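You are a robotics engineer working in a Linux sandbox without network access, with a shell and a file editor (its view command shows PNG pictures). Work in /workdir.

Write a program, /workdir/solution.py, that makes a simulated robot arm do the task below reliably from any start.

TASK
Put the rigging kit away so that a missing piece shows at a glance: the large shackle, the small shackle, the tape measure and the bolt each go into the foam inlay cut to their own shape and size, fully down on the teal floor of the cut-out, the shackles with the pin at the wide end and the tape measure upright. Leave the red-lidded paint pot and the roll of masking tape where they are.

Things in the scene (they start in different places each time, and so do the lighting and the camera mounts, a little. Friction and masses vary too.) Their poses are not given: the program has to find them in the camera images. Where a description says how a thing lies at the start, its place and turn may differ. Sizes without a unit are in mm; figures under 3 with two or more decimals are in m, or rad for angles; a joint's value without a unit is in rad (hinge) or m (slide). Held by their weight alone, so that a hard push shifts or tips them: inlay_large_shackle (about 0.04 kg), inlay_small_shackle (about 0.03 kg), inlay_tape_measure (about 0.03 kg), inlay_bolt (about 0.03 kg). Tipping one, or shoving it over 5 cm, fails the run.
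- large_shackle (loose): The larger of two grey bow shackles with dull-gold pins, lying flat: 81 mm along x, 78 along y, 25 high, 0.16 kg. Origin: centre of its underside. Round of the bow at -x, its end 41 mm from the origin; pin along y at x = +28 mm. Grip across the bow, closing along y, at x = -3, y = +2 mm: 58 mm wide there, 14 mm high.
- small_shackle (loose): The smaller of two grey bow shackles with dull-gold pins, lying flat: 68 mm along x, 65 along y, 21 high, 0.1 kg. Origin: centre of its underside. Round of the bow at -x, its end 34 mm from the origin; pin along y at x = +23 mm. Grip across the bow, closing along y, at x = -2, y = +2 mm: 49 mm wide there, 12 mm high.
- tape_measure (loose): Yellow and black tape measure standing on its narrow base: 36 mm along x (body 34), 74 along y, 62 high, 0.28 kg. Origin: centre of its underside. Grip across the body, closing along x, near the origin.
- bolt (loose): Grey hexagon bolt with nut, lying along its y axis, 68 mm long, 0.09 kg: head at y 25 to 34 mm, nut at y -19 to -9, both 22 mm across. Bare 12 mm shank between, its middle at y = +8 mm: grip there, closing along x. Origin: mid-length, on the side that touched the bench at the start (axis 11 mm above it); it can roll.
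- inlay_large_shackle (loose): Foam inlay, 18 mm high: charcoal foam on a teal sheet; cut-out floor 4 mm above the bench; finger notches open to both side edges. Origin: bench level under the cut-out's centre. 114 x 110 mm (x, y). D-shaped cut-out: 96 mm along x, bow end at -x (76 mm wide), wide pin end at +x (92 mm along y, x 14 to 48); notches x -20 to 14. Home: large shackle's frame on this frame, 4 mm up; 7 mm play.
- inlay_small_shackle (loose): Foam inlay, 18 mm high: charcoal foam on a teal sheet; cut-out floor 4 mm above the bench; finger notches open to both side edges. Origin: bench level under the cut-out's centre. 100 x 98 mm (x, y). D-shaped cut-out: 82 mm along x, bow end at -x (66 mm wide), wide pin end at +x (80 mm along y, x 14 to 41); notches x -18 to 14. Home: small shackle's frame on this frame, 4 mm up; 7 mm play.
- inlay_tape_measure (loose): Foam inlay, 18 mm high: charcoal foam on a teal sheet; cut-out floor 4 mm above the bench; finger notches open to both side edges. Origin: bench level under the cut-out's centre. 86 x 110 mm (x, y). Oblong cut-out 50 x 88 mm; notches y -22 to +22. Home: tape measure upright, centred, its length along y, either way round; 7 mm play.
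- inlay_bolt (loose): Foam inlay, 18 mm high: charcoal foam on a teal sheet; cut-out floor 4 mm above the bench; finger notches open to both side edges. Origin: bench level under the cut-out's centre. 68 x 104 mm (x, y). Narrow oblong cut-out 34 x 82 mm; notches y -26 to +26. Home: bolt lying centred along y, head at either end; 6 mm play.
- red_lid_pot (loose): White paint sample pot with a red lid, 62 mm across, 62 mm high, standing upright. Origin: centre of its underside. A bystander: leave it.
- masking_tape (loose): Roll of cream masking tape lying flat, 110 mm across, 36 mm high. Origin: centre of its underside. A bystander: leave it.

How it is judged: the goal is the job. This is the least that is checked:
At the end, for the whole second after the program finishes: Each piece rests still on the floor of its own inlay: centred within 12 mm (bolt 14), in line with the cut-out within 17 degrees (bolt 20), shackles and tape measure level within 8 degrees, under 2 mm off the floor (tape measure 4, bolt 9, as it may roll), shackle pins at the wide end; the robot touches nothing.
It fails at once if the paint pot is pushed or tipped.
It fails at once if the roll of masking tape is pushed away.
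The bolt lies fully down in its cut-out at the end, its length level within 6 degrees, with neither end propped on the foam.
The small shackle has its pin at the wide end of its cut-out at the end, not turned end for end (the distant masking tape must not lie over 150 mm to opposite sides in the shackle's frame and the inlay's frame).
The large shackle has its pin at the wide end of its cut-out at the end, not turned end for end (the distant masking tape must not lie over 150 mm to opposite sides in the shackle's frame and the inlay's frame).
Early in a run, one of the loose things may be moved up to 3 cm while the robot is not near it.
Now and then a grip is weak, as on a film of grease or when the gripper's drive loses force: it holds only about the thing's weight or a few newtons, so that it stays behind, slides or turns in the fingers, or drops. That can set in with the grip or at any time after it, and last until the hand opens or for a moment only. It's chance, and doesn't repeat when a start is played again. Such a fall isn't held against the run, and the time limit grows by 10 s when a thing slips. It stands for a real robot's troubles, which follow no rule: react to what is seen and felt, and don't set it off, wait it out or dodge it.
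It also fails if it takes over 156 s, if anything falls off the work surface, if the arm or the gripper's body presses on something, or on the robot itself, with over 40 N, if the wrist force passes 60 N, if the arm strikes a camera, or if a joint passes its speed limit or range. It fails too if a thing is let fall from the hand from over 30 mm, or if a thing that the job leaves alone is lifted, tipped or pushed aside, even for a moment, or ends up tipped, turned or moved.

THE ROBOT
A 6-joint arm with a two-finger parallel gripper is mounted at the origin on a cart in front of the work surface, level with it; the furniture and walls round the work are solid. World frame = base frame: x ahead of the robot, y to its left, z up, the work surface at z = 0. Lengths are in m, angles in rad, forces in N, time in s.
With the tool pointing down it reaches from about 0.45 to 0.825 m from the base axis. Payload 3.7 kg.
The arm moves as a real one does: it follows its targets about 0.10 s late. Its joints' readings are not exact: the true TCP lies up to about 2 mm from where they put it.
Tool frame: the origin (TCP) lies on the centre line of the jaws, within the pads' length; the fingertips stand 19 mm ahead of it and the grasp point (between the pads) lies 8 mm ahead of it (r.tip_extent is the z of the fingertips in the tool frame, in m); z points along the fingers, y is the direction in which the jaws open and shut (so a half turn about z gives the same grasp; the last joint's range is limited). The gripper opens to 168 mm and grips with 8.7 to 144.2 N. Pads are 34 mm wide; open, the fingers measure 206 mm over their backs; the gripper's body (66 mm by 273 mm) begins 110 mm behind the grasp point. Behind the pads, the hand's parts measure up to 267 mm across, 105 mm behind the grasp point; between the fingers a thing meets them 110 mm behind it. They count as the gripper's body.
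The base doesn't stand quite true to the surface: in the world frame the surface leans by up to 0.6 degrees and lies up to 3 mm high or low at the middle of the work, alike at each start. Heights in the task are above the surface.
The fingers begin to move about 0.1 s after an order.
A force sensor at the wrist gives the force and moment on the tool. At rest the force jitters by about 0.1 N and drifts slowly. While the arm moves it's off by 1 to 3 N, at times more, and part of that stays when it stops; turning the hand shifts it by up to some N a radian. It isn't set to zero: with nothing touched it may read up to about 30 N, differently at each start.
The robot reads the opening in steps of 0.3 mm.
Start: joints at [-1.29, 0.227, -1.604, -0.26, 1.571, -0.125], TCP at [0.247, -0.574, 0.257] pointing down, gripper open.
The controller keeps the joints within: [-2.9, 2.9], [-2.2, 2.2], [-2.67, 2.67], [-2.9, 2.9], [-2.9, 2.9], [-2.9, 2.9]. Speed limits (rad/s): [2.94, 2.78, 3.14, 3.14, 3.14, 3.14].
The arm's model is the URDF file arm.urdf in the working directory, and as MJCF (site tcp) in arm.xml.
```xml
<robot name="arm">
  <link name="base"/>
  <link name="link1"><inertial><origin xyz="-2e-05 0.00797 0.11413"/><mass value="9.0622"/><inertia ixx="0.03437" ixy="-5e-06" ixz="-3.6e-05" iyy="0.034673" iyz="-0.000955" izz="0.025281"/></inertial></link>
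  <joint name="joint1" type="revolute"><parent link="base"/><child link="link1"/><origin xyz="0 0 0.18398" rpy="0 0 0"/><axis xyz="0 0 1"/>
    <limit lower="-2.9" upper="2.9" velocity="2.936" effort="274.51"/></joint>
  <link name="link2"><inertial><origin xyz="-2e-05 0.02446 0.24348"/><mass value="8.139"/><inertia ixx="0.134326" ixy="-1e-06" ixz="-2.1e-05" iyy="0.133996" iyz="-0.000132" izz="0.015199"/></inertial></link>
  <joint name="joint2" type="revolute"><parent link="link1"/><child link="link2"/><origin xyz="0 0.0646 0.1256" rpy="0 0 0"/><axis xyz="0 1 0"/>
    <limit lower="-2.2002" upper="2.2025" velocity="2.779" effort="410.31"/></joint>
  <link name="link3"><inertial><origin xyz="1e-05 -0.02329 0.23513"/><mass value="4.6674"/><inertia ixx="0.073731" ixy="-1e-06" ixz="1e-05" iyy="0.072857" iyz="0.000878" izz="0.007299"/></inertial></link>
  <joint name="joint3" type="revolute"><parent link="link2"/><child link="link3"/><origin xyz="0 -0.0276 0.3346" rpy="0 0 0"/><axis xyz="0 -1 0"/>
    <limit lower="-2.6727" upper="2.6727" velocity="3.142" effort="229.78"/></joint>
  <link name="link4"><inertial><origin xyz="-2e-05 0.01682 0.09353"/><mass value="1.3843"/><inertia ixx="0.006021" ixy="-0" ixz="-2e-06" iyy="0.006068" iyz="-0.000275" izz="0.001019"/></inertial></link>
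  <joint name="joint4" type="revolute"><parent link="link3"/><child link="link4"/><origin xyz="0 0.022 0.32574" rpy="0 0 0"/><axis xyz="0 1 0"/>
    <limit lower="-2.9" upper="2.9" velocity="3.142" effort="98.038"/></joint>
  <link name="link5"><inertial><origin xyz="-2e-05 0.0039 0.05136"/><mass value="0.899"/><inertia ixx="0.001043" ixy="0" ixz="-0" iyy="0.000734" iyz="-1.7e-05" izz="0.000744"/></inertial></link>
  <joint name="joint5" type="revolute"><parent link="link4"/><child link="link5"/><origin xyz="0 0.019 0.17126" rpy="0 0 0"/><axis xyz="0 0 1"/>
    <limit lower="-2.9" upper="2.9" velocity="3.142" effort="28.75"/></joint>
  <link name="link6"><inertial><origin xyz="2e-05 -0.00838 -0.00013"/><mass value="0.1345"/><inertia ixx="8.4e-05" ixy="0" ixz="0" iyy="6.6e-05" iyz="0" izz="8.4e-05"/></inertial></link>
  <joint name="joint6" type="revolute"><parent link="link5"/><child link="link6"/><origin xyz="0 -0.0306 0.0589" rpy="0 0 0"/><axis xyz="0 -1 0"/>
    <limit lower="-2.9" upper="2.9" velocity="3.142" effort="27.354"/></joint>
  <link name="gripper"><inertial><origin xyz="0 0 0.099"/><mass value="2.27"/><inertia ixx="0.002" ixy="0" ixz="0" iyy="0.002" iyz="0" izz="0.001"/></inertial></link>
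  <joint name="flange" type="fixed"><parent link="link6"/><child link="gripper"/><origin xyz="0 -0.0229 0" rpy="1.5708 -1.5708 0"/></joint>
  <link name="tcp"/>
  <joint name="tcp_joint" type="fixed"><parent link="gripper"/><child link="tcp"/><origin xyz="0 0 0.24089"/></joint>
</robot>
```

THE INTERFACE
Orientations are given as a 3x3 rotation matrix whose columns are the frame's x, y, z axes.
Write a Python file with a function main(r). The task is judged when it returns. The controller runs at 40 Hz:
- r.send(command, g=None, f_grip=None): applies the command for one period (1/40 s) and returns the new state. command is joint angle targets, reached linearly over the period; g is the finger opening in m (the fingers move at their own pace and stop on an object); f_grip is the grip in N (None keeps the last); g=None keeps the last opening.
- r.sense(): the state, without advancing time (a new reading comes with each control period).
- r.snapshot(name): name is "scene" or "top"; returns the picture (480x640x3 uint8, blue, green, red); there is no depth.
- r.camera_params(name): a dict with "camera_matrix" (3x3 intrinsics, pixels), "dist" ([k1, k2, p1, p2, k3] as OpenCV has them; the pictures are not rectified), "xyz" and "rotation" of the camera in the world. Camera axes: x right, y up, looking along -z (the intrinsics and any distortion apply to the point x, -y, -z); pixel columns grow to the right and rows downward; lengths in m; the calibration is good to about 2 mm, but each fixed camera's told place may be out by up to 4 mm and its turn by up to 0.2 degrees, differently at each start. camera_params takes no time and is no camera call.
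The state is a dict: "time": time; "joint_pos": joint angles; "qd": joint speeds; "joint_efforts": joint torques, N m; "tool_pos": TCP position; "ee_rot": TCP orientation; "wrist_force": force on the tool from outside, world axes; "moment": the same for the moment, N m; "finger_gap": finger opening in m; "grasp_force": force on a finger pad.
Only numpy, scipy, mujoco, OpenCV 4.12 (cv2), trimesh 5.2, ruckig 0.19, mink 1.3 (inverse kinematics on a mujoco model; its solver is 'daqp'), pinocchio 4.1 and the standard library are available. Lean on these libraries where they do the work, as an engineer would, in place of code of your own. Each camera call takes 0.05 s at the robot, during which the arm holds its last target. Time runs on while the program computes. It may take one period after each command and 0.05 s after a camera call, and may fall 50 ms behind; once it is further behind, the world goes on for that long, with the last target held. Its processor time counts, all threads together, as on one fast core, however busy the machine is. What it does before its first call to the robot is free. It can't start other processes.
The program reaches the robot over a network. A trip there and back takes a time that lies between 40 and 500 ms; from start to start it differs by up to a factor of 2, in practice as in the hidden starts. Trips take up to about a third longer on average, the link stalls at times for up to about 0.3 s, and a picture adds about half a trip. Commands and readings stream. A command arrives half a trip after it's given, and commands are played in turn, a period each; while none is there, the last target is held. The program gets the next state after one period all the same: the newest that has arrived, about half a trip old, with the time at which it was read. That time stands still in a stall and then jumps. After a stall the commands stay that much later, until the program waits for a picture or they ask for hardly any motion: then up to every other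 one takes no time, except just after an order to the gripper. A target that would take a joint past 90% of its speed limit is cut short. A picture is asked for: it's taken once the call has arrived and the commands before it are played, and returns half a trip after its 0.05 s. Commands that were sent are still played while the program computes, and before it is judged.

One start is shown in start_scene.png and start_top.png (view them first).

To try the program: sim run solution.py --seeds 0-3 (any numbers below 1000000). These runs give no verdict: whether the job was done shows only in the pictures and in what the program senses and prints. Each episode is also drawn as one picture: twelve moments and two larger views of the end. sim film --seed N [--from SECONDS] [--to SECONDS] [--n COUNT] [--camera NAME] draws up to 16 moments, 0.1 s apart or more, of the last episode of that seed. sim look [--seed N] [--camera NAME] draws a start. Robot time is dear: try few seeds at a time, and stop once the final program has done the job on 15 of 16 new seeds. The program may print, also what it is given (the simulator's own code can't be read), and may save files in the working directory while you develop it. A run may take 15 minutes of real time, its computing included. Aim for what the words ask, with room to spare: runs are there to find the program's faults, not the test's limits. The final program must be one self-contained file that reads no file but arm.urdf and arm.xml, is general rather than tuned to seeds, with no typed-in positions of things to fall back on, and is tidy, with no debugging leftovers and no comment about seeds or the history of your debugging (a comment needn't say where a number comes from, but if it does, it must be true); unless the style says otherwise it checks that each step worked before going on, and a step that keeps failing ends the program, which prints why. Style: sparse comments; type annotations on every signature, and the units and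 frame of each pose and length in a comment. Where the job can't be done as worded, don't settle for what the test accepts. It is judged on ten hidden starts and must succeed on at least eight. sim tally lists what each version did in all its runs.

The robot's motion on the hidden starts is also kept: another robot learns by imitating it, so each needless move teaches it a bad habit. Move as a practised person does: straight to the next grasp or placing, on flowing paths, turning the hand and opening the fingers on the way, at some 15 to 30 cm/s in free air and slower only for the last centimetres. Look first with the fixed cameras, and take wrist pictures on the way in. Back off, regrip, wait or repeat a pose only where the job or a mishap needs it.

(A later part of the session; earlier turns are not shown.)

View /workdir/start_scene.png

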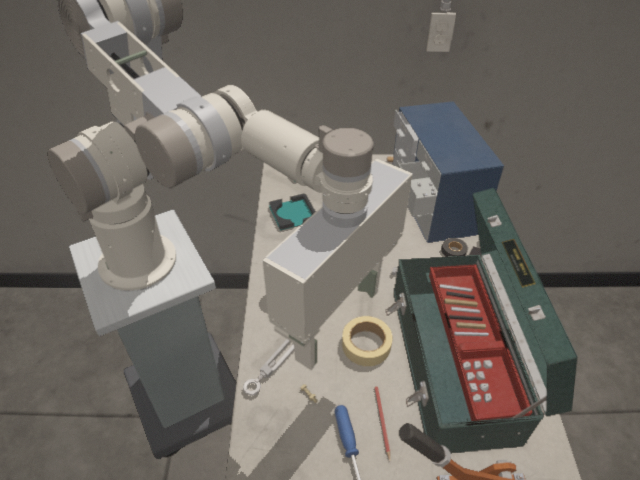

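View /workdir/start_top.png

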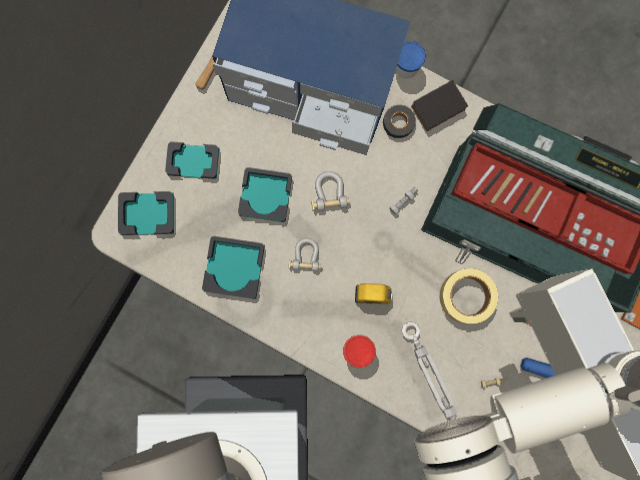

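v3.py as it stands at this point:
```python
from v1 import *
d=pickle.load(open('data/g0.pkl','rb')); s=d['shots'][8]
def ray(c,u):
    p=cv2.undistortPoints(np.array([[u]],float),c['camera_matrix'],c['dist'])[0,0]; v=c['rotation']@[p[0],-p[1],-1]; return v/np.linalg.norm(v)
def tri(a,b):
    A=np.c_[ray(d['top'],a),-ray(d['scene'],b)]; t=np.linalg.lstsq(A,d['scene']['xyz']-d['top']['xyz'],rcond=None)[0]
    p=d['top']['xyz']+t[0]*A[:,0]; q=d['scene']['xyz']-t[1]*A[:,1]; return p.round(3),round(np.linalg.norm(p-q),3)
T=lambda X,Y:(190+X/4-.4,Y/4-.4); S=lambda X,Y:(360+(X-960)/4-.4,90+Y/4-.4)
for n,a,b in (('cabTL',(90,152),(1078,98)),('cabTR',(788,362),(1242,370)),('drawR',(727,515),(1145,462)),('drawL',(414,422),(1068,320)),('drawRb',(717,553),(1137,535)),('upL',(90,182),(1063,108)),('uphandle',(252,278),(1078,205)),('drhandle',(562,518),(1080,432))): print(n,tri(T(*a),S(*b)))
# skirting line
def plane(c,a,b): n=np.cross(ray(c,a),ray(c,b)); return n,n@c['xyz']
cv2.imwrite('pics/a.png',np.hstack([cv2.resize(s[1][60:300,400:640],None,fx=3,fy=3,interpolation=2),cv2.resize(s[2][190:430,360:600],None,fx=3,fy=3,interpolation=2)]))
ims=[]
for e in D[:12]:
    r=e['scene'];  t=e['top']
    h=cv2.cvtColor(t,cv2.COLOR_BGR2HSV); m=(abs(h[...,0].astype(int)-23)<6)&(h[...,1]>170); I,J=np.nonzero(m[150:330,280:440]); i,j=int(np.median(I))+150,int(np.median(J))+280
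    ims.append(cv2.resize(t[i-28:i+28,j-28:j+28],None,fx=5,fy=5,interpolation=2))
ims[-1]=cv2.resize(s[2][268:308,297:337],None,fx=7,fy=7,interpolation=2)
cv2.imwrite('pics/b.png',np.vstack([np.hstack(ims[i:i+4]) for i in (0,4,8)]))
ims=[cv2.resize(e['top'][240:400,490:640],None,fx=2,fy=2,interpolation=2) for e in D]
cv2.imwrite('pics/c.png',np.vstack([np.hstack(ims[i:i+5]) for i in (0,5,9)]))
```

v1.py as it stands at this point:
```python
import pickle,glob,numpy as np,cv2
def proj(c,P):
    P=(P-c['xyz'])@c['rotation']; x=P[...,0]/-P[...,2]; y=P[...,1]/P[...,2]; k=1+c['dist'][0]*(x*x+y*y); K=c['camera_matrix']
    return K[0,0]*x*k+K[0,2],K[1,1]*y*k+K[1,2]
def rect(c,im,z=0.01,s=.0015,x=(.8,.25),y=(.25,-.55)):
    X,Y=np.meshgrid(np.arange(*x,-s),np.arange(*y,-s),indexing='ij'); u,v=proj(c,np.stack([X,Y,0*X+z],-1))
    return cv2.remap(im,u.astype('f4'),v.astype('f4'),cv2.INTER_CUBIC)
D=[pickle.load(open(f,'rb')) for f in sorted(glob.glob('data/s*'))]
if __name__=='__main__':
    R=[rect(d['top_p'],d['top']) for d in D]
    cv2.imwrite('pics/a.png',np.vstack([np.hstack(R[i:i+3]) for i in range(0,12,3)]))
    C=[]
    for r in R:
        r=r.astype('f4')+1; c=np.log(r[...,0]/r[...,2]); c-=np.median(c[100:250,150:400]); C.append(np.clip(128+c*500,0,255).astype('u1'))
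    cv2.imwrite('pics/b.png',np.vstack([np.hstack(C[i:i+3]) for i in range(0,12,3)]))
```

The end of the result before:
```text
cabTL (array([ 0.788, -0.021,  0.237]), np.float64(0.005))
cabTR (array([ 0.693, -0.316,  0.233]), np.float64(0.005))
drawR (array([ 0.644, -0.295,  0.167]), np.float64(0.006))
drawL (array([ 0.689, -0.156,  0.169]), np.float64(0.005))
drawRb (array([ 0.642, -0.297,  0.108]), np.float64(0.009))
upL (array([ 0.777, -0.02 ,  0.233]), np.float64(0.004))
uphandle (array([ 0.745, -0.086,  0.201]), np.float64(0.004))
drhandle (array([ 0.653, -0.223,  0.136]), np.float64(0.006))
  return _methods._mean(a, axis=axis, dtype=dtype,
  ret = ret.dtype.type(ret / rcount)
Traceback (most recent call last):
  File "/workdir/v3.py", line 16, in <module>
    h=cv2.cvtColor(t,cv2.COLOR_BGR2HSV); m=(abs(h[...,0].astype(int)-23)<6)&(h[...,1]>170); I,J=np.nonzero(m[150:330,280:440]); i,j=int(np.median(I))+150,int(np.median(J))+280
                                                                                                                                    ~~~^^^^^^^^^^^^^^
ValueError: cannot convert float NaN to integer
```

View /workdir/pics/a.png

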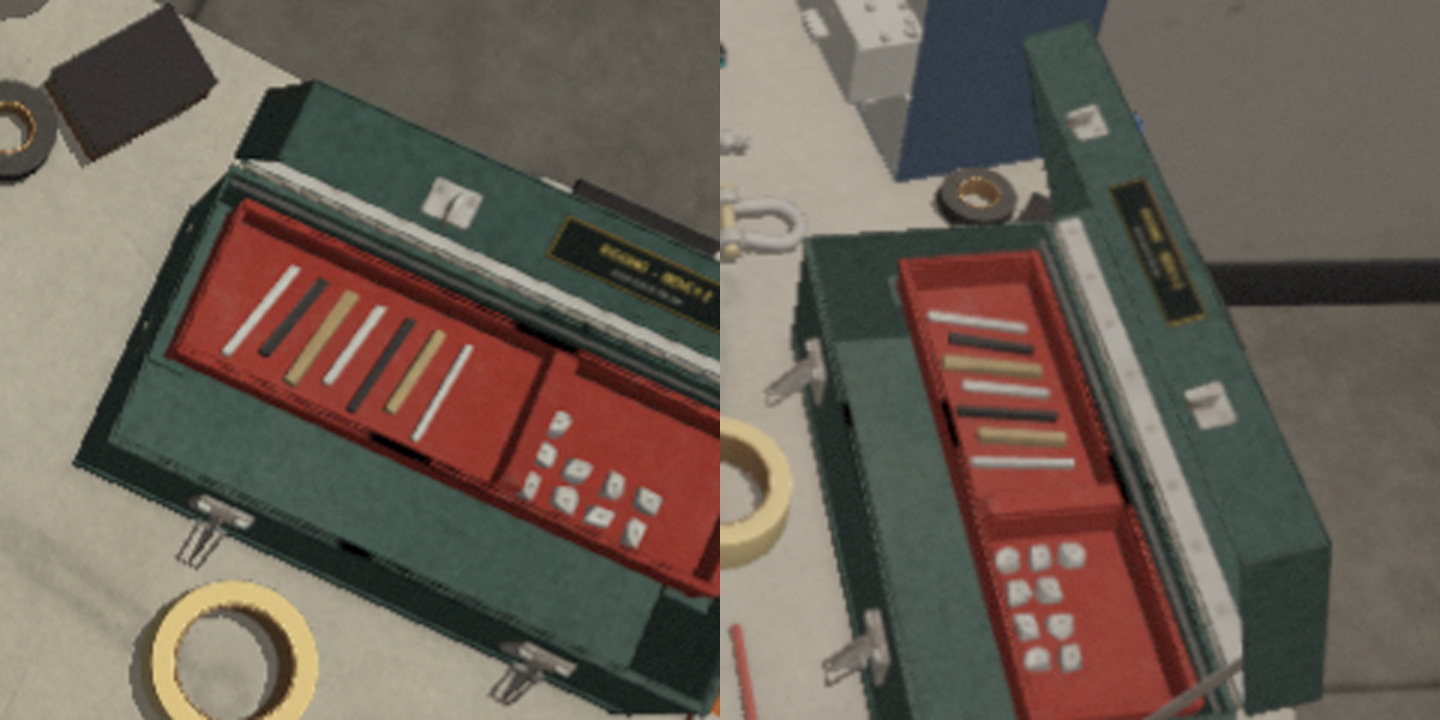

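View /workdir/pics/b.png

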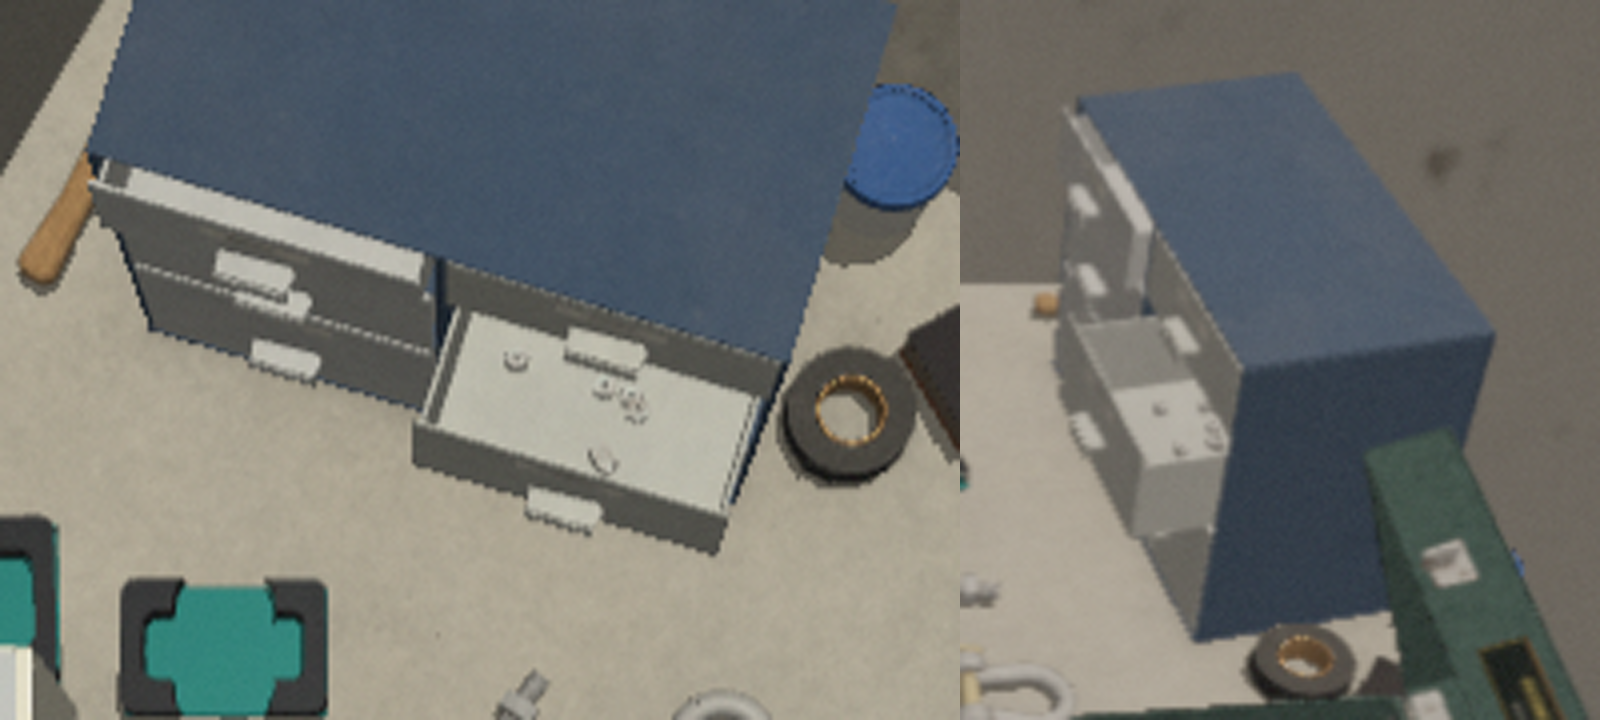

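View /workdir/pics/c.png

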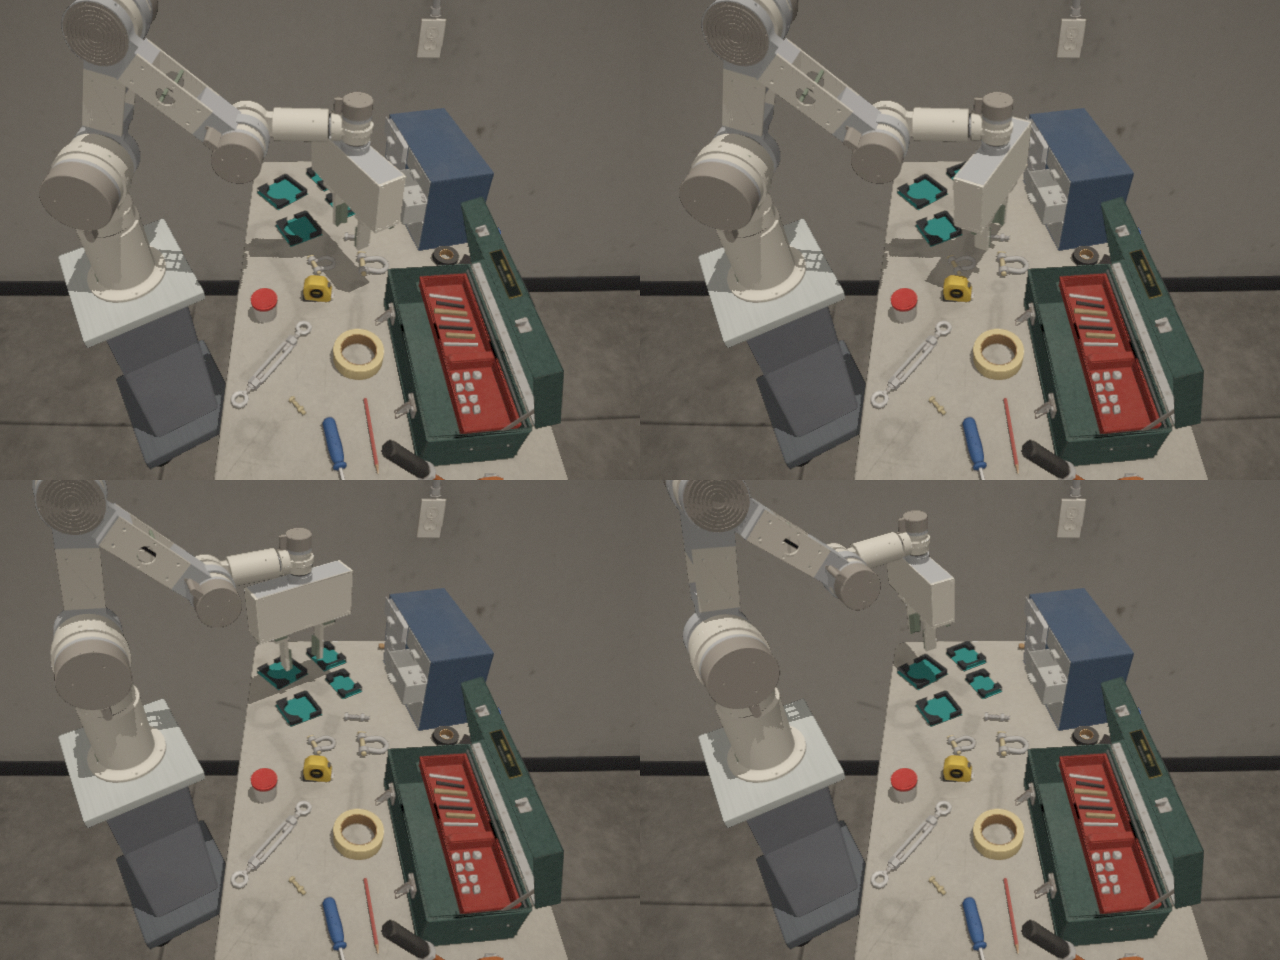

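```bash
cd /workdir; sed -i 's/h\[...,1\]>170/h[...,1]>150/' v3.py; cat >> v3.py <<'E'
T=lambda X,Y:(400+X/3-.33,60+Y/3-.33); S=lambda X,Y:(360+(X-720)/3-.33,190+Y/3-.33)
for n,a,b in (('rimFL',(107,441),(806,239)),('rimBL',(228,172),(1050,226)),('lidFL',(272,90),(1025,41)),('lidBL',(315,82),(1088,24)),('latch',(187,560),(768,398)),('latch2',(500,697),(826,672))): print(n,tri(T(*a),S(*b)))
def onz(c,u,z): v=ray(c,u); return (c['xyz']+v*(z-c['xyz'][2])/v[2]).round(3)
print(onz(d['top'],T(74,464),0),onz(d['top'],T(190,205),0), onz(d['top'],T(590,712),0))
a,b=onz(d['top'],(137,262),-.8),onz(d['top'],(12,476),-.8); print(np.degrees(np.arctan2(*(b-a)[1::-1])))
a,b=onz(d['scene'],(20,281),-.7),onz(d['scene'],(630,278),-.7); print(np.degrees(np.arctan2(*(b-a)[1::-1])))
a,b=onz(d['top'],(216,0),0),onz(d['top'],(95,207),0); print(np.degrees(np.arctan2(*(b-a)[1::-1])))
E
python v3.py | tail -10
```

View /workdir/pics/b.png

View /workdir/pics/c.png

```text
rimFL (array([ 0.507, -0.415,  0.123]), np.float64(0.009))
rimBL (array([ 0.675, -0.497,  0.12 ]), np.float64(0.011))
lidFL (array([ 0.668, -0.473,  0.303]), np.float64(0.022))
lidBL (array([ 0.667, -0.491,  0.32 ]), np.float64(0.007))
latch (array([ 0.438, -0.479,  0.047]), np.float64(0.005))
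latch2 (array([ 0.345, -0.679,  0.046]), np.float64(0.005))
[ 0.509 -0.416  0.   ] [ 0.686 -0.502  0.   ] [ 0.335 -0.757  0.   ]
149.65202750867726
-30.030140894313252
149.96828365494991
```

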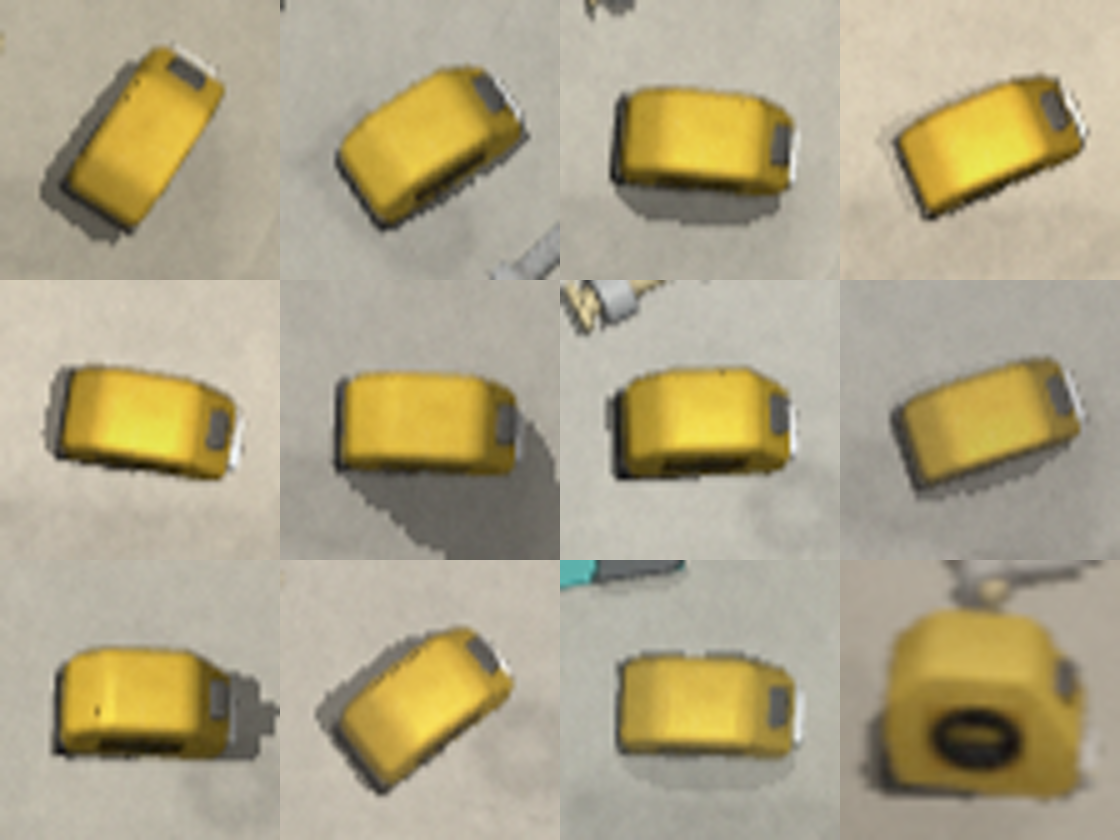

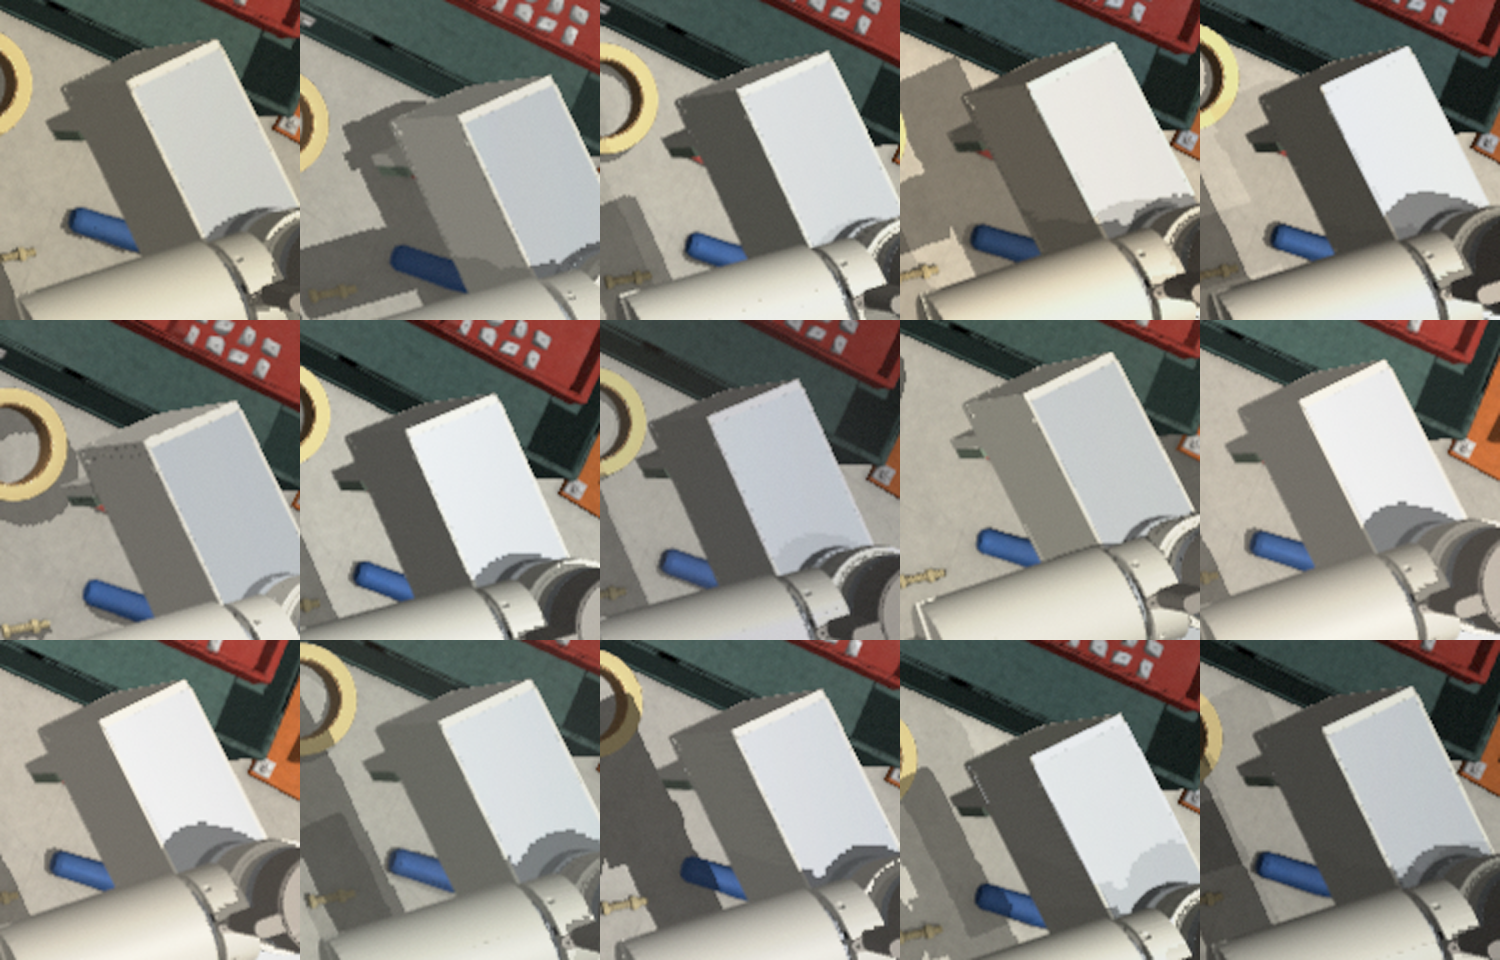

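```bash
cd /workdir; python -c "import mujoco,scipy;print(mujoco.__version__,scipy.__version__)"; cat > p_head.py <<'E'
"""Put a rigging kit away: two shackles, a tape measure and a bolt, each into its foam inlay.

Units are m, rad, N and s, and poses are 4x4 matrices in the world (robot base) frame, unless a
comment says otherwise.
"""
from __future__ import annotations

import itertools
from dataclasses import dataclass, field
from typing import Any, Callable, Iterable

import cv2
import mink
import mujoco
import numpy as np
from scipy import fft, ndimage, optimize
from scipy.spatial.transform import Rotation

cv2.setNumThreads(1)

Array = np.ndarray
MM = 1e-3
DT = 1 / 40


class Failure(Exception):
    """A step that cannot be completed."""


def pose(xyz: Iterable[float] = (0, 0, 0), yaw: float = 0.0, pitch: float = 0.0, roll: float = 0.0) -> Array:
    out = np.eye(4)
    out[:3, :3] = Rotation.from_euler("ZYX", [yaw, pitch, roll]).as_matrix()
    out[:3, 3] = xyz
    return out


def apply(frame: Array, points: Array) -> Array:
    return points @ frame[:3, :3].T + frame[:3, 3]


def yaw_of(frame: Array) -> float:
    return float(np.arctan2(-frame[0, 1], frame[1, 1]))


def wrap(angle: float, period: float = 2 * np.pi) -> float:
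    return (angle + period / 2) % period - period / 2


E
cat > p_cell.py <<'E'
# ---------------------------------------------------------------- the work cell

def bench_z(xy: Array) -> float:
    return 0.0


def on_bench(x: float, y: float, yaw: float, lift: float = 0.0) -> Array:
    """Pose of a frame that lies `lift` above the bench top."""
    return pose((x, y, bench_z(np.array([x, y])) + lift), yaw)


@dataclass
class Box:
    frame: Array  # pose of the centre
    half: Array  # half sizes, m

    def corners(self) -> Array:
        return apply(self.frame, np.array(list(itertools.product((-1, 1), repeat=3))) * self.half)


def box(frame: Array, low: Iterable[float], high: Iterable[float]) -> Box:
    """Box between two corners, given in mm in `frame`."""
    low, high = np.array(low) * MM, np.array(high) * MM
    return Box(frame @ pose((low + high) / 2), (high - low) / 2)


# Fixed furniture to keep clear of, surveyed with the cameras and by touch.
_CABINET = pose((0.788, -0.021, 0), np.radians(-17.8))
_TOOLBOX = pose((0.508, -0.415, 0), np.radians(-26.5))
FURNITURE = [
    box(pose(yaw=np.radians(60)), (540, -900, -100), (700, 900, 900)),  # wall
    box(_CABINET, (-14, -312, 0), (200, 2, 238)),
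    box(_CABINET, (-32, -105, 0), (0, -50, 210)),  # drawer handles
    box(_CABINET, (-20, -260, 0), (0, -205, 210)),
    box(_CABINET, (-55, -308, 0), (0, -157, 172)),  # open drawer
    box(_CABINET, (-72, -260, 0), (0, -205, 146)),
    box(_TOOLBOX, (0, -460, 0), (195, 0, 126)),
    box(_TOOLBOX, (-45, -340, 0), (0, -65, 90)),  # latches
    box(_TOOLBOX, (170, -460, 0), (260, 2, 325)),  # open lid
]


E
cat > p_things.py <<'E'
# ---------------------------------------------------------------- what the things look like

TEAL, GOLD, GREY = range(3)
Part = tuple[int, Array]  # colour class; points of a convex solid, mm in the thing's frame


def prism(outline: Iterable[Iterable[float]], low: float, high: float, axis: int = 2) -> Array:
    return np.vstack([np.insert(np.array(outline, float), axis, end, axis=1) for end in (low, high)])


def slab(x0: float, x1: float, y0: float, y1: float, z0: float, z1: float) -> Array:
    return prism(list(itertools.product((x0, x1), (y0, y1))), z0, z1)


def ring(radius: float, count: int = 12) -> Array:
    angles = np.arange(count) * 2 * np.pi / count
    return radius * np.c_[np.cos(angles), np.sin(angles)]


def rod(x: float, z: float, radius: float, y0: float, y1: float) -> Array:
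    return prism(ring(radius) + (x, z), y0, y1, axis=1)


def shackle_parts(scale: float) -> list[Part]:
    arc = [(-11.3 + 22.9 * np.cos(a), 22.9 * np.sin(a)) for a in np.radians(np.linspace(85, 275, 9))]
    line = [(22, 17.5), *arc, (22, -17.5)]
    knots = [np.c_[ring(6.5) + (x, y + 1.5), np.full(12, 9 + 0.09 * (x + 6))] for x, y in line]
    parts = [(GREY, np.vstack(pair)) for pair in zip(knots, knots[1:])]
    parts += [(GOLD, rod(28, 12.5, 6.2, -35, 39)), (GOLD, rod(28, 12.5, 11, -39, -34.5)),
              (GREY, rod(28, 12.5, 12.5, 18, 32.5)), (GREY, rod(28, 12.5, 12.5, -29, -14.5))]
    return [(colour, points * scale) for colour, points in parts]


def bolt_parts() -> list[Part]:
    return [(GREY, rod(0, 10, *dims)) for dims in ((5.7, -34, 34), (10.2, 25, 34), (10.2, -19, -9))]


def tape_parts() -> list[Part]:
    outline = [(34.5, 0), (34.5, 45), (18, 62), (-13, 62), (-27, 50), (-34.5, 25), (-34.5, 0)]
    return [(GOLD, prism(outline, -17, 17, axis=0)), (GREY, slab(-7, 7, -31, -26, 42, 43))]


def shackle_inlay_parts(x: float, y: float, length: float, bow: float, wide: float, notch: float) -> list[Part]:
    """Half sizes of the inlay (x, y), of its cut-out (length, bow, wide); x where the notches begin."""
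    parts = [(TEAL, slab(-x, x, -y, y, 3, 4)), (GREY, slab(length, x, -y, y, 4, 18))]
    limit = np.arccos((bow - length - notch) / bow)
    arc = [(bow - length - bow * np.cos(a), bow * np.sin(a)) for a in np.linspace(0, limit, 6)] + [(notch, y)]
    for side in (-1, 1):
        parts.append((GREY, slab(14, x, side * wide, side * y, 4, 18)))
        for (x0, y0), (x1, y1) in zip(arc, arc[1:]):
            parts.append((GREY, prism([(x0, side * y0), (x1, side * y1), (-x, side * y0), (-x, side * y1)], 4, 18)))
    return parts


def oblong_inlay_parts(x: float, y: float, width: float, length: float, notch: float) -> list[Part]:
    """Half sizes of the inlay (x, y), of its cut-out (width, length) and of the notches."""
    parts = [(TEAL, slab(-x, x, -y, y, 3, 4))]
    for end in (-1, 1):
        parts.append((GREY, slab(-x, x, end * length, end * y, 4, 18)))
        parts += [(GREY, slab(side * width, side * x, end * notch, end * y, 4, 18)) for side in (-1, 1)]
    return parts


@dataclass(eq=False)
class Thing:
    name: str
    parts: list[Part]
    frame: Array | None = None  # last known pose
    seen: float = -np.inf  # time of the last sighting

    def __post_init__(self) -> None:
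        self.points = np.vstack([points for _, points in self.parts]) * MM
        self.splits = np.cumsum([len(points) for _, points in self.parts])[:-1]
        self.radius = float(np.linalg.norm(self.points[:, :2], axis=1).max())
        self.spectra = template_spectra(self)

    def bounds(self, frame: Array) -> Box:
        return box(frame, self.points.min(0) / MM, self.points.max(0) / MM)


E
cat > p_vision.py <<'E'
# ---------------------------------------------------------------- seeing

# Pictures are resampled on the world plane z = 0: rows run along x, columns along y.
MAP_ORIGIN = np.array([0.20, -0.60])
MAP_SHAPE = (320, 432)
CELL = 2 * MM
SEARCH_YAWS = np.radians(np.arange(0, 360, 12))
SUPERSAMPLE = 3

# The bright top face of the gripper's body in the tool frame: half sizes along x and y, and its z.
HAND_TOP = np.array([0.033, 0.1365, -0.215])


class Camera:
    """The top camera. Its told pose is corrected from sightings of the robot's own hand."""

    def __init__(self, params: dict[str, Array]) -> None:
        self.matrix, self.k1 = params["camera_matrix"], params["dist"][0]
        self.told_xyz, self.told_rotation = params["xyz"], params["rotation"]
        self.error = np.zeros(6)  # shift and turn, in units of their expected size
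        self.edges = np.empty((0, 7))  # rows of: world point, image normal, offset along it (px), weight
        self._set(self.error)

    def _set(self, error: Array) -> None:
        self.xyz = self.told_xyz + error[:3] * 2 * MM
        self.rotation = Rotation.from_rotvec(error[3:] * np.radians(0.09)).as_matrix() @ self.told_rotation

    def pixels(self, points: Array) -> Array:
        local = (points - self.xyz) @ self.rotation
        flat = local[..., :2] / local[..., 2:] * (-1, 1)
        flat *= 1 + self.k1 * (flat[..., :1] ** 2 + flat[..., 1:] ** 2)
        return flat * self.matrix[0, 0] + self.matrix[:2, 2]

    def cells(self, points: Array) -> Array:
        """Map (row, column) at which world points appear."""
        stretch = self.xyz[2] / (self.xyz[2] - points[:, 2:])
        return (self.xyz[:2] + (points[:, :2] - self.xyz[:2]) * stretch - MAP_ORIGIN) / CELL

    def calibrate(self, image: Array, tool: Array, hidden: Array) -> None:
        """Fit the pose to the outline of the hand's top face, skipping the map cells in `hidden`."""
        grey = image.mean(axis=2, dtype=np.float32)
        x, y, z = HAND_TOP
        sides = [((s * x, t, z), (s, 0, 0)) for s in (-1, 1) for e in (-1, 1) for t in e * np.linspace(0.07, 0.127, 12)]
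        ends = [((t, e * y, z), (0, e, 0)) for e in (-1, 1) for t in np.linspace(-0.024, 0.024, 16)]
        local, outward = np.array(sides + ends).transpose(1, 0, 2)
        points = apply(tool, local)
        centre = self.pixels(points)
        normal = self.pixels(apply(tool, local + outward * MM)) - centre
        normal /= np.linalg.norm(normal, axis=1, keepdims=True)
        steps = np.arange(-7, 7.1, 0.25)
        line = centre[:, None] + steps[:, None] * normal[:, None]
        profile = ndimage.map_coordinates(grey, [line[..., 1], line[..., 0]], order=1, cval=np.nan)
        fall = -ndimage.gaussian_filter1d(profile, 2.5, axis=1, order=1)
        peak = np.nan_to_num(fall).argmax(axis=1)
        good = (fall.max(axis=1) > 3) & (peak > 2) & (peak < len(steps) - 3)
        good &= ndimage.map_coordinates(hidden, self.cells(points).T, order=0) == 0
        if good.sum() < 15:
            return
        offset = (centre * normal).sum(axis=1) + steps[peak]
        self.edges = np.vstack([self.edges, np.c_[points, normal, offset, np.full(len(points), 0.4)][good]])

        def residuals(error: Array) -> Array:
            self._set(error)
            miss = (self.pixels(self.edges[:, :3]) * self.edges[:, 3:5]).sum(axis=1) - self.edges[:, 5]
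            return np.r_[self.edges[:, 6] * miss / (1 + miss ** 2) ** 0.4, error]

        self.error = optimize.least_squares(residuals, self.error, ftol=1e-4, max_nfev=25).x
        self._set(self.error)


def paint(thing: Thing, cells: Array, shape: tuple[int, int]) -> Array:
    """Share of each cell in the three colour classes, given where the thing's points fall."""
    canvas = np.zeros((shape[0] * SUPERSAMPLE, shape[1] * SUPERSAMPLE, 3), np.uint8)
    fixed = np.rint(((cells[:, ::-1] + 0.5) * SUPERSAMPLE - 0.5) * 16).astype(np.int32)
    for (colour, _), points in zip(thing.parts, np.split(fixed, thing.splits)):
        cv2.fillConvexPoly(canvas, cv2.convexHull(points), [255 * (colour == c) for c in range(3)], shift=4)
    small = cv2.resize(canvas, shape[::-1], interpolation=cv2.INTER_AREA)
    return cv2.GaussianBlur(small.astype(np.float32) / 255, (3, 3), 0.7)


def halve(image: Array) -> Array:
    return cv2.resize(image, None, fx=0.5, fy=0.5, interpolation=cv2.INTER_AREA)


def template_spectra(thing: Thing) -> Array:
    """Half-resolution plan views, one per search yaw: three colour classes and a surrounding band."""
    size = 96
    views = []
    for yaw in SEARCH_YAWS:
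        cells = apply(pose(yaw=yaw), thing.points)[:, :2] / CELL + size / 2 + 0.5
        classes = halve(paint(thing, cells, (size, size)))
        cover = classes.sum(axis=2)
        views.append(np.dstack([classes, cv2.dilate(cover, np.ones((5, 5))) - cover]).transpose(2, 0, 1))
    padded = np.pad(views, [(0, 0), (0, 0), *[(0, (n - size) // 2) for n in MAP_SHAPE]])
    return fft.rfft2(np.roll(padded, (-size // 4, -size // 4), axis=(2, 3))).conj()


def silhouette(camera: Camera, solids: list[Array]) -> Array:
    mask = np.zeros(MAP_SHAPE, np.uint8)
    for points in solids:
        cv2.fillConvexPoly(mask, cv2.convexHull(np.rint(camera.cells(points)[:, ::-1]).astype(np.int32)), 1)
    return mask


@dataclass
class Match:
    frame: Array
    score: float  # 1: the picture agrees fully, -1: nothing is there
    visible: float  # share of the thing that is in view


class View:
    """One picture as colour classes on the map. Colour ratios make it blind to shadows."""

    GRID = np.dstack([*np.indices(MAP_SHAPE) * CELL + MAP_ORIGIN[:, None, None], np.zeros(MAP_SHAPE)])

    def __init__(self, camera: Camera, image: Array, occluders: list[Array]) -> None:
        self.camera = camera
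        self.weight = 1 - silhouette(camera, occluders + [b.corners() for b in FURNITURE[1:]]).astype(np.float32)
        where = camera.pixels(self.GRID).astype(np.float32)
        logs = np.log(cv2.remap(image.astype(np.float32), where, None, cv2.INTER_LINEAR) + 1)
        blue, green = logs[..., 0] - logs[..., 2], logs[..., 1] - logs[..., 2]
        bench = (self.weight > 0) & (logs[..., 2] > np.quantile(logs[::4, ::4, 2], 0.55))
        blue, green = blue - np.median(blue[bench]), green - np.median(green[bench])
        teal = np.clip((green - 0.15) / 0.4, 0, 1)
        gold = np.clip((-blue - 0.04) / 0.2, 0, 1)
        grey = np.clip((blue - 0.012) / 0.055, 0, 1) * (1 - teal)
        self.classes = np.dstack([teal, gold, grey])

    def _window(self, thing: Thing, frame: Array) -> tuple[slice, slice]:
        cells = self.camera.cells(apply(frame, thing.points))
        low = np.clip(cells.min(0).astype(int) - 6, 0, np.array(MAP_SHAPE) - 2)
        high = np.clip(cells.max(0).astype(int) + 8, low + 2, MAP_SHAPE)
        return slice(low[0], high[0]), slice(low[1], high[1])

    def _draw(self, thing: Thing, frame: Array, window: tuple[slice, slice], under: Array) -> Array:
        cells = self.camera.cells(apply(frame, thing.points)) - (window[0].start, window[1].start)
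        layer = paint(thing, cells, under.shape[:2])
        return layer + under * (1 - layer @ np.ones((3, 1), np.float32))

    def backdrop(self, things: Iterable[Thing]) -> Array:
        """How the map would look with just these things on the bench."""
        canvas = np.zeros_like(self.classes)
        for thing in things:
            if thing.frame is not None:
                window = self._window(thing, thing.frame)
                canvas[window] = self._draw(thing, thing.frame, window, canvas[window])
        return canvas

    def refine(self, thing: Thing, frame: Array, backdrop: Array) -> Match:
        """Gauss-Newton fit of x, y and yaw to the picture."""
        window = self._window(thing, frame)
        seen, under, weight = self.classes[window], backdrop[window], self.weight[window][..., None]
        unit = np.array([1.2 * MM, 1.2 * MM, 1.5 * MM / thing.radius])

        def moved(start: Array, step: Array) -> Array:
            x, y, yaw = step * unit
            return pose(start[:3, 3] + (x, y, 0), yaw) @ pose(-start[:3, 3]) @ start

        drawn = self._draw(thing, frame, window, under)
        for _ in range(8):
            slopes = np.array([((self._draw(thing, moved(frame, axis / 2), window, under)
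                                 - self._draw(thing, moved(frame, -axis / 2), window, under)) * weight).ravel()
                               for axis in np.eye(3)])
            step = np.linalg.solve(slopes @ slopes.T + 0.3 * np.eye(3), slopes @ (seen - drawn).ravel())
            frame = moved(frame, np.clip(step, -2.5, 2.5))
            drawn = self._draw(thing, frame, window, under)
            if np.abs(step).max() < 0.15:
                break
        contrast = (drawn - under) ** 2
        in_view = float((contrast * weight).sum()) + 1e-6
        gain = float((((seen - under) ** 2 - (seen - drawn) ** 2) * weight).sum())
        return Match(frame, gain / in_view, in_view / (float(contrast.sum()) + 1e-6))

    def search(self, thing: Thing, backdrop: Array) -> Match:
        """Best match anywhere on the map."""
        unexplained = ((self.classes - backdrop) ** 2).sum(axis=2)
        energy = (self.classes ** 2).sum(axis=2, keepdims=True)
        gains = np.dstack([unexplained[..., None] - (energy - 2 * self.classes + 1), -0.6 * unexplained])
        spectrum = fft.rfft2(halve(gains * self.weight[..., None]).transpose(2, 0, 1))
        scores = fft.irfft2((thing.spectra * spectrum).sum(axis=1))
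        turn, row, column = np.unravel_index(scores.argmax(), scores.shape)
        apparent = MAP_ORIGIN + (2 * np.array([row, column]) + 0.5) * CELL
        x, y = apparent + (self.camera.xyz[:2] - apparent) * thing.points[:, 2].mean() / self.camera.xyz[2]
        return self.refine(thing, on_bench(x, y, SEARCH_YAWS[turn]), backdrop)


E
cat > p_kin.py <<'E'
# ---------------------------------------------------------------- the arm

# Convex solids that hide the bench from the top camera: link name; points, mm in the link's frame.
ARM_SOLIDS = [
    ("link3", prism(ring(52), -20, 330) + (0, -15, 0)),
    ("link3", rod(0, 326, 66, -110, 50)),
    ("link4", rod(0, 0, 66, -10, 60)),
    ("link4", prism(ring(45), 0, 190) + (0, 19, 0)),
    ("link5", rod(0, 59, 48, -60, 80)),
]
HAND_SOLID = slab(-38, 38, -142, 142, -225, -92)  # mm, tool frame


class Kinematics:
    def __init__(self) -> None:
        self.model = mujoco.MjModel.from_xml_path("arm.xml")
        self.config = mink.Configuration(self.model)
        self.task = mink.FrameTask("tcp", "site", position_cost=1.0, orientation_cost=0.5)

    def tool(self, q: Array) -> Array:
        self.config.update(q)
        return self.config.get_transform_frame_to_world("tcp", "site").as_matrix()

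    def solve(self, target: Array, q: Array) -> Array:
        self.config.update(q)
        self.task.set_target(mink.SE3.from_matrix(target))
        for _ in range(30):
            if np.abs(self.task.compute_error(self.config)).max() < 5e-5:
                return self.config.q
            step = mink.solve_ik(self.config, [self.task], 1.0, "daqp", damping=1e-8, limits=[])
            self.config.integrate_inplace(step * min(1.0, 0.5 / np.abs(step).max()), 1.0)
        raise Failure(f"the arm cannot reach {target[:3, 3].round(3)}")

    def arm_solids(self, q: Array) -> list[Array]:
        self.config.update(q)
        return [apply(self.config.get_transform_frame_to_world(link, "body").as_matrix(), points * MM)
                for link, points in ARM_SOLIDS]

    def hand_solids(self, q: Array, gap: float) -> list[Array]:
        fingers = slab(-20, 20, -gap / 2 / MM - 22, gap / 2 / MM + 22, -100, 19)
        return [apply(self.tool(q), points * MM) for points in (HAND_SOLID, fingers)]


E
cat > t1.py <<'E'
import time,pickle,glob
exec(''.join(open(f'p_{n}.py').read() for n in 'head cell things vision kin'.split()))
def things():
    return [Thing('iL',shackle_inlay_parts(57,55,48,38,46,-20)),Thing('iS',shackle_inlay_parts(50,49,41,33,40,-18)),Thing('iT',oblong_inlay_parts(43,55,25,44,22)),Thing('iB',oblong_inlay_parts(34,52,17,41,26)),
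 Thing('T',tape_parts()),Thing('L',shackle_parts(1)),Thing('S',shackle_parts(.835)),Thing('B',bolt_parts())]
K=Kinematics(); Q0=np.array([-1.2901,0.226622,-1.604952,-0.259526,1.5708,-0.1251])
if __name__=='__main__':
  TH=things(); ims=[]; out=[]
  for f in sorted(glob.glob('data/s*')):
    d=pickle.load(open(f,'rb')); t=time.process_time(); cam=Camera(d['top_p'])
    v=View(cam,d['top'],K.arm_solids(Q0)+K.hand_solids(Q0,.168)); t1=time.process_time()
    for x in TH: x.frame=None
    s=''
    for x in TH:
        m=v.search(x,v.backdrop(TH)); x.frame=m.frame; s+=' %s %.2f'%(x.name,m.score)
    print(f[5:14],s,'%.3f %.3f'%(t1-t,time.process_time()-t1)); out.append({x.name:x.frame for x in TH})
    ims.append((abs(v.classes-v.backdrop(TH))*255*v.weight[...,None]+30*v.backdrop(TH)).clip(0,255)[::-1,::-1].astype('u1'))
  cv2.imwrite('pics/a.png',np.vstack([np.hstack(ims[i:i+4]) for i in (0,4,8)])); pickle.dump(out,open('data/poses.pkl','wb'))
E
OMP_NUM_THREADS=1 python t1.py
```

View /workdir/pics/a.png

```text
3.10.0 1.16.1
s0_975.pk  iL 0.97 iS 0.99 iT 0.94 iB 0.97 T 0.91 L 0.91 S 0.83 B 1.23 0.012 0.221
s1_972.pk  iL 0.96 iS 0.98 iT 1.00 iB 0.99 T 0.99 L 0.83 S 0.79 B 0.84 0.012 0.232
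s_0.30753  iL 0.97 iS 0.92 iT 0.98 iB 0.99 T 0.99 L 0.88 S 0.78 B 1.31 0.011 0.214
s_0.31014  iL 0.99 iS 0.97 iT 0.98 iB 0.94 T 1.00 L 0.83 S 0.76 B 0.85 0.011 0.207
s_0.31118  iL 0.96 iS 0.92 iT 0.93 iB 0.98 T 0.99 L 0.86 S 0.83 B 0.81 0.010 0.221
s_0.31331  iL 0.98 iS 0.96 iT 0.95 iB 0.98 T 0.99 L 0.90 S 0.76 B 1.20 0.012 0.234
s_0.31682  iL 0.99 iS 0.96 iT 0.98 iB 0.95 T 0.86 L 0.82 S 0.73 B 1.31 0.011 0.207
s_0.31985  iL 1.01 iS 0.97 iT 1.00 iB 0.97 T 0.98 L 0.74 S 0.71 B 1.29 0.011 0.232
s_0.32013  iL 0.96 iS 0.99 iT 0.98 iB 0.96 T 0.95 L 0.86 S 0.81 B 1.33 0.010 0.244
s_0.32363  iL 0.97 iS 1.00 iT 0.96 iB 0.98 T 0.96 L 0.76 S 0.69 B 1.32 0.012 0.221
s_0.33506  iL 1.00 iS 0.98 iT 1.00 iB 0.99 T 1.01 L 0.71 S 0.61 B 1.31 0.010 0.228
s_0.33563  iL 0.96 iS 1.00 iT 0.99 iB 0.99 T 0.98 L 0.82 S 0.77 B 1.22 0.011 0.251
s_0.33751  iL 0.96 iS 0.98 iT 0.98 iB 0.93 T 0.98 L 0.82 S 0.82 B 0.76 0.011 0.220
s_0.33756  iL 0.98 iS 0.93 iT 0.95 iB 0.99 T 1.01 L 0.89 S 0.77 B 0.80 0.011 0.230
```

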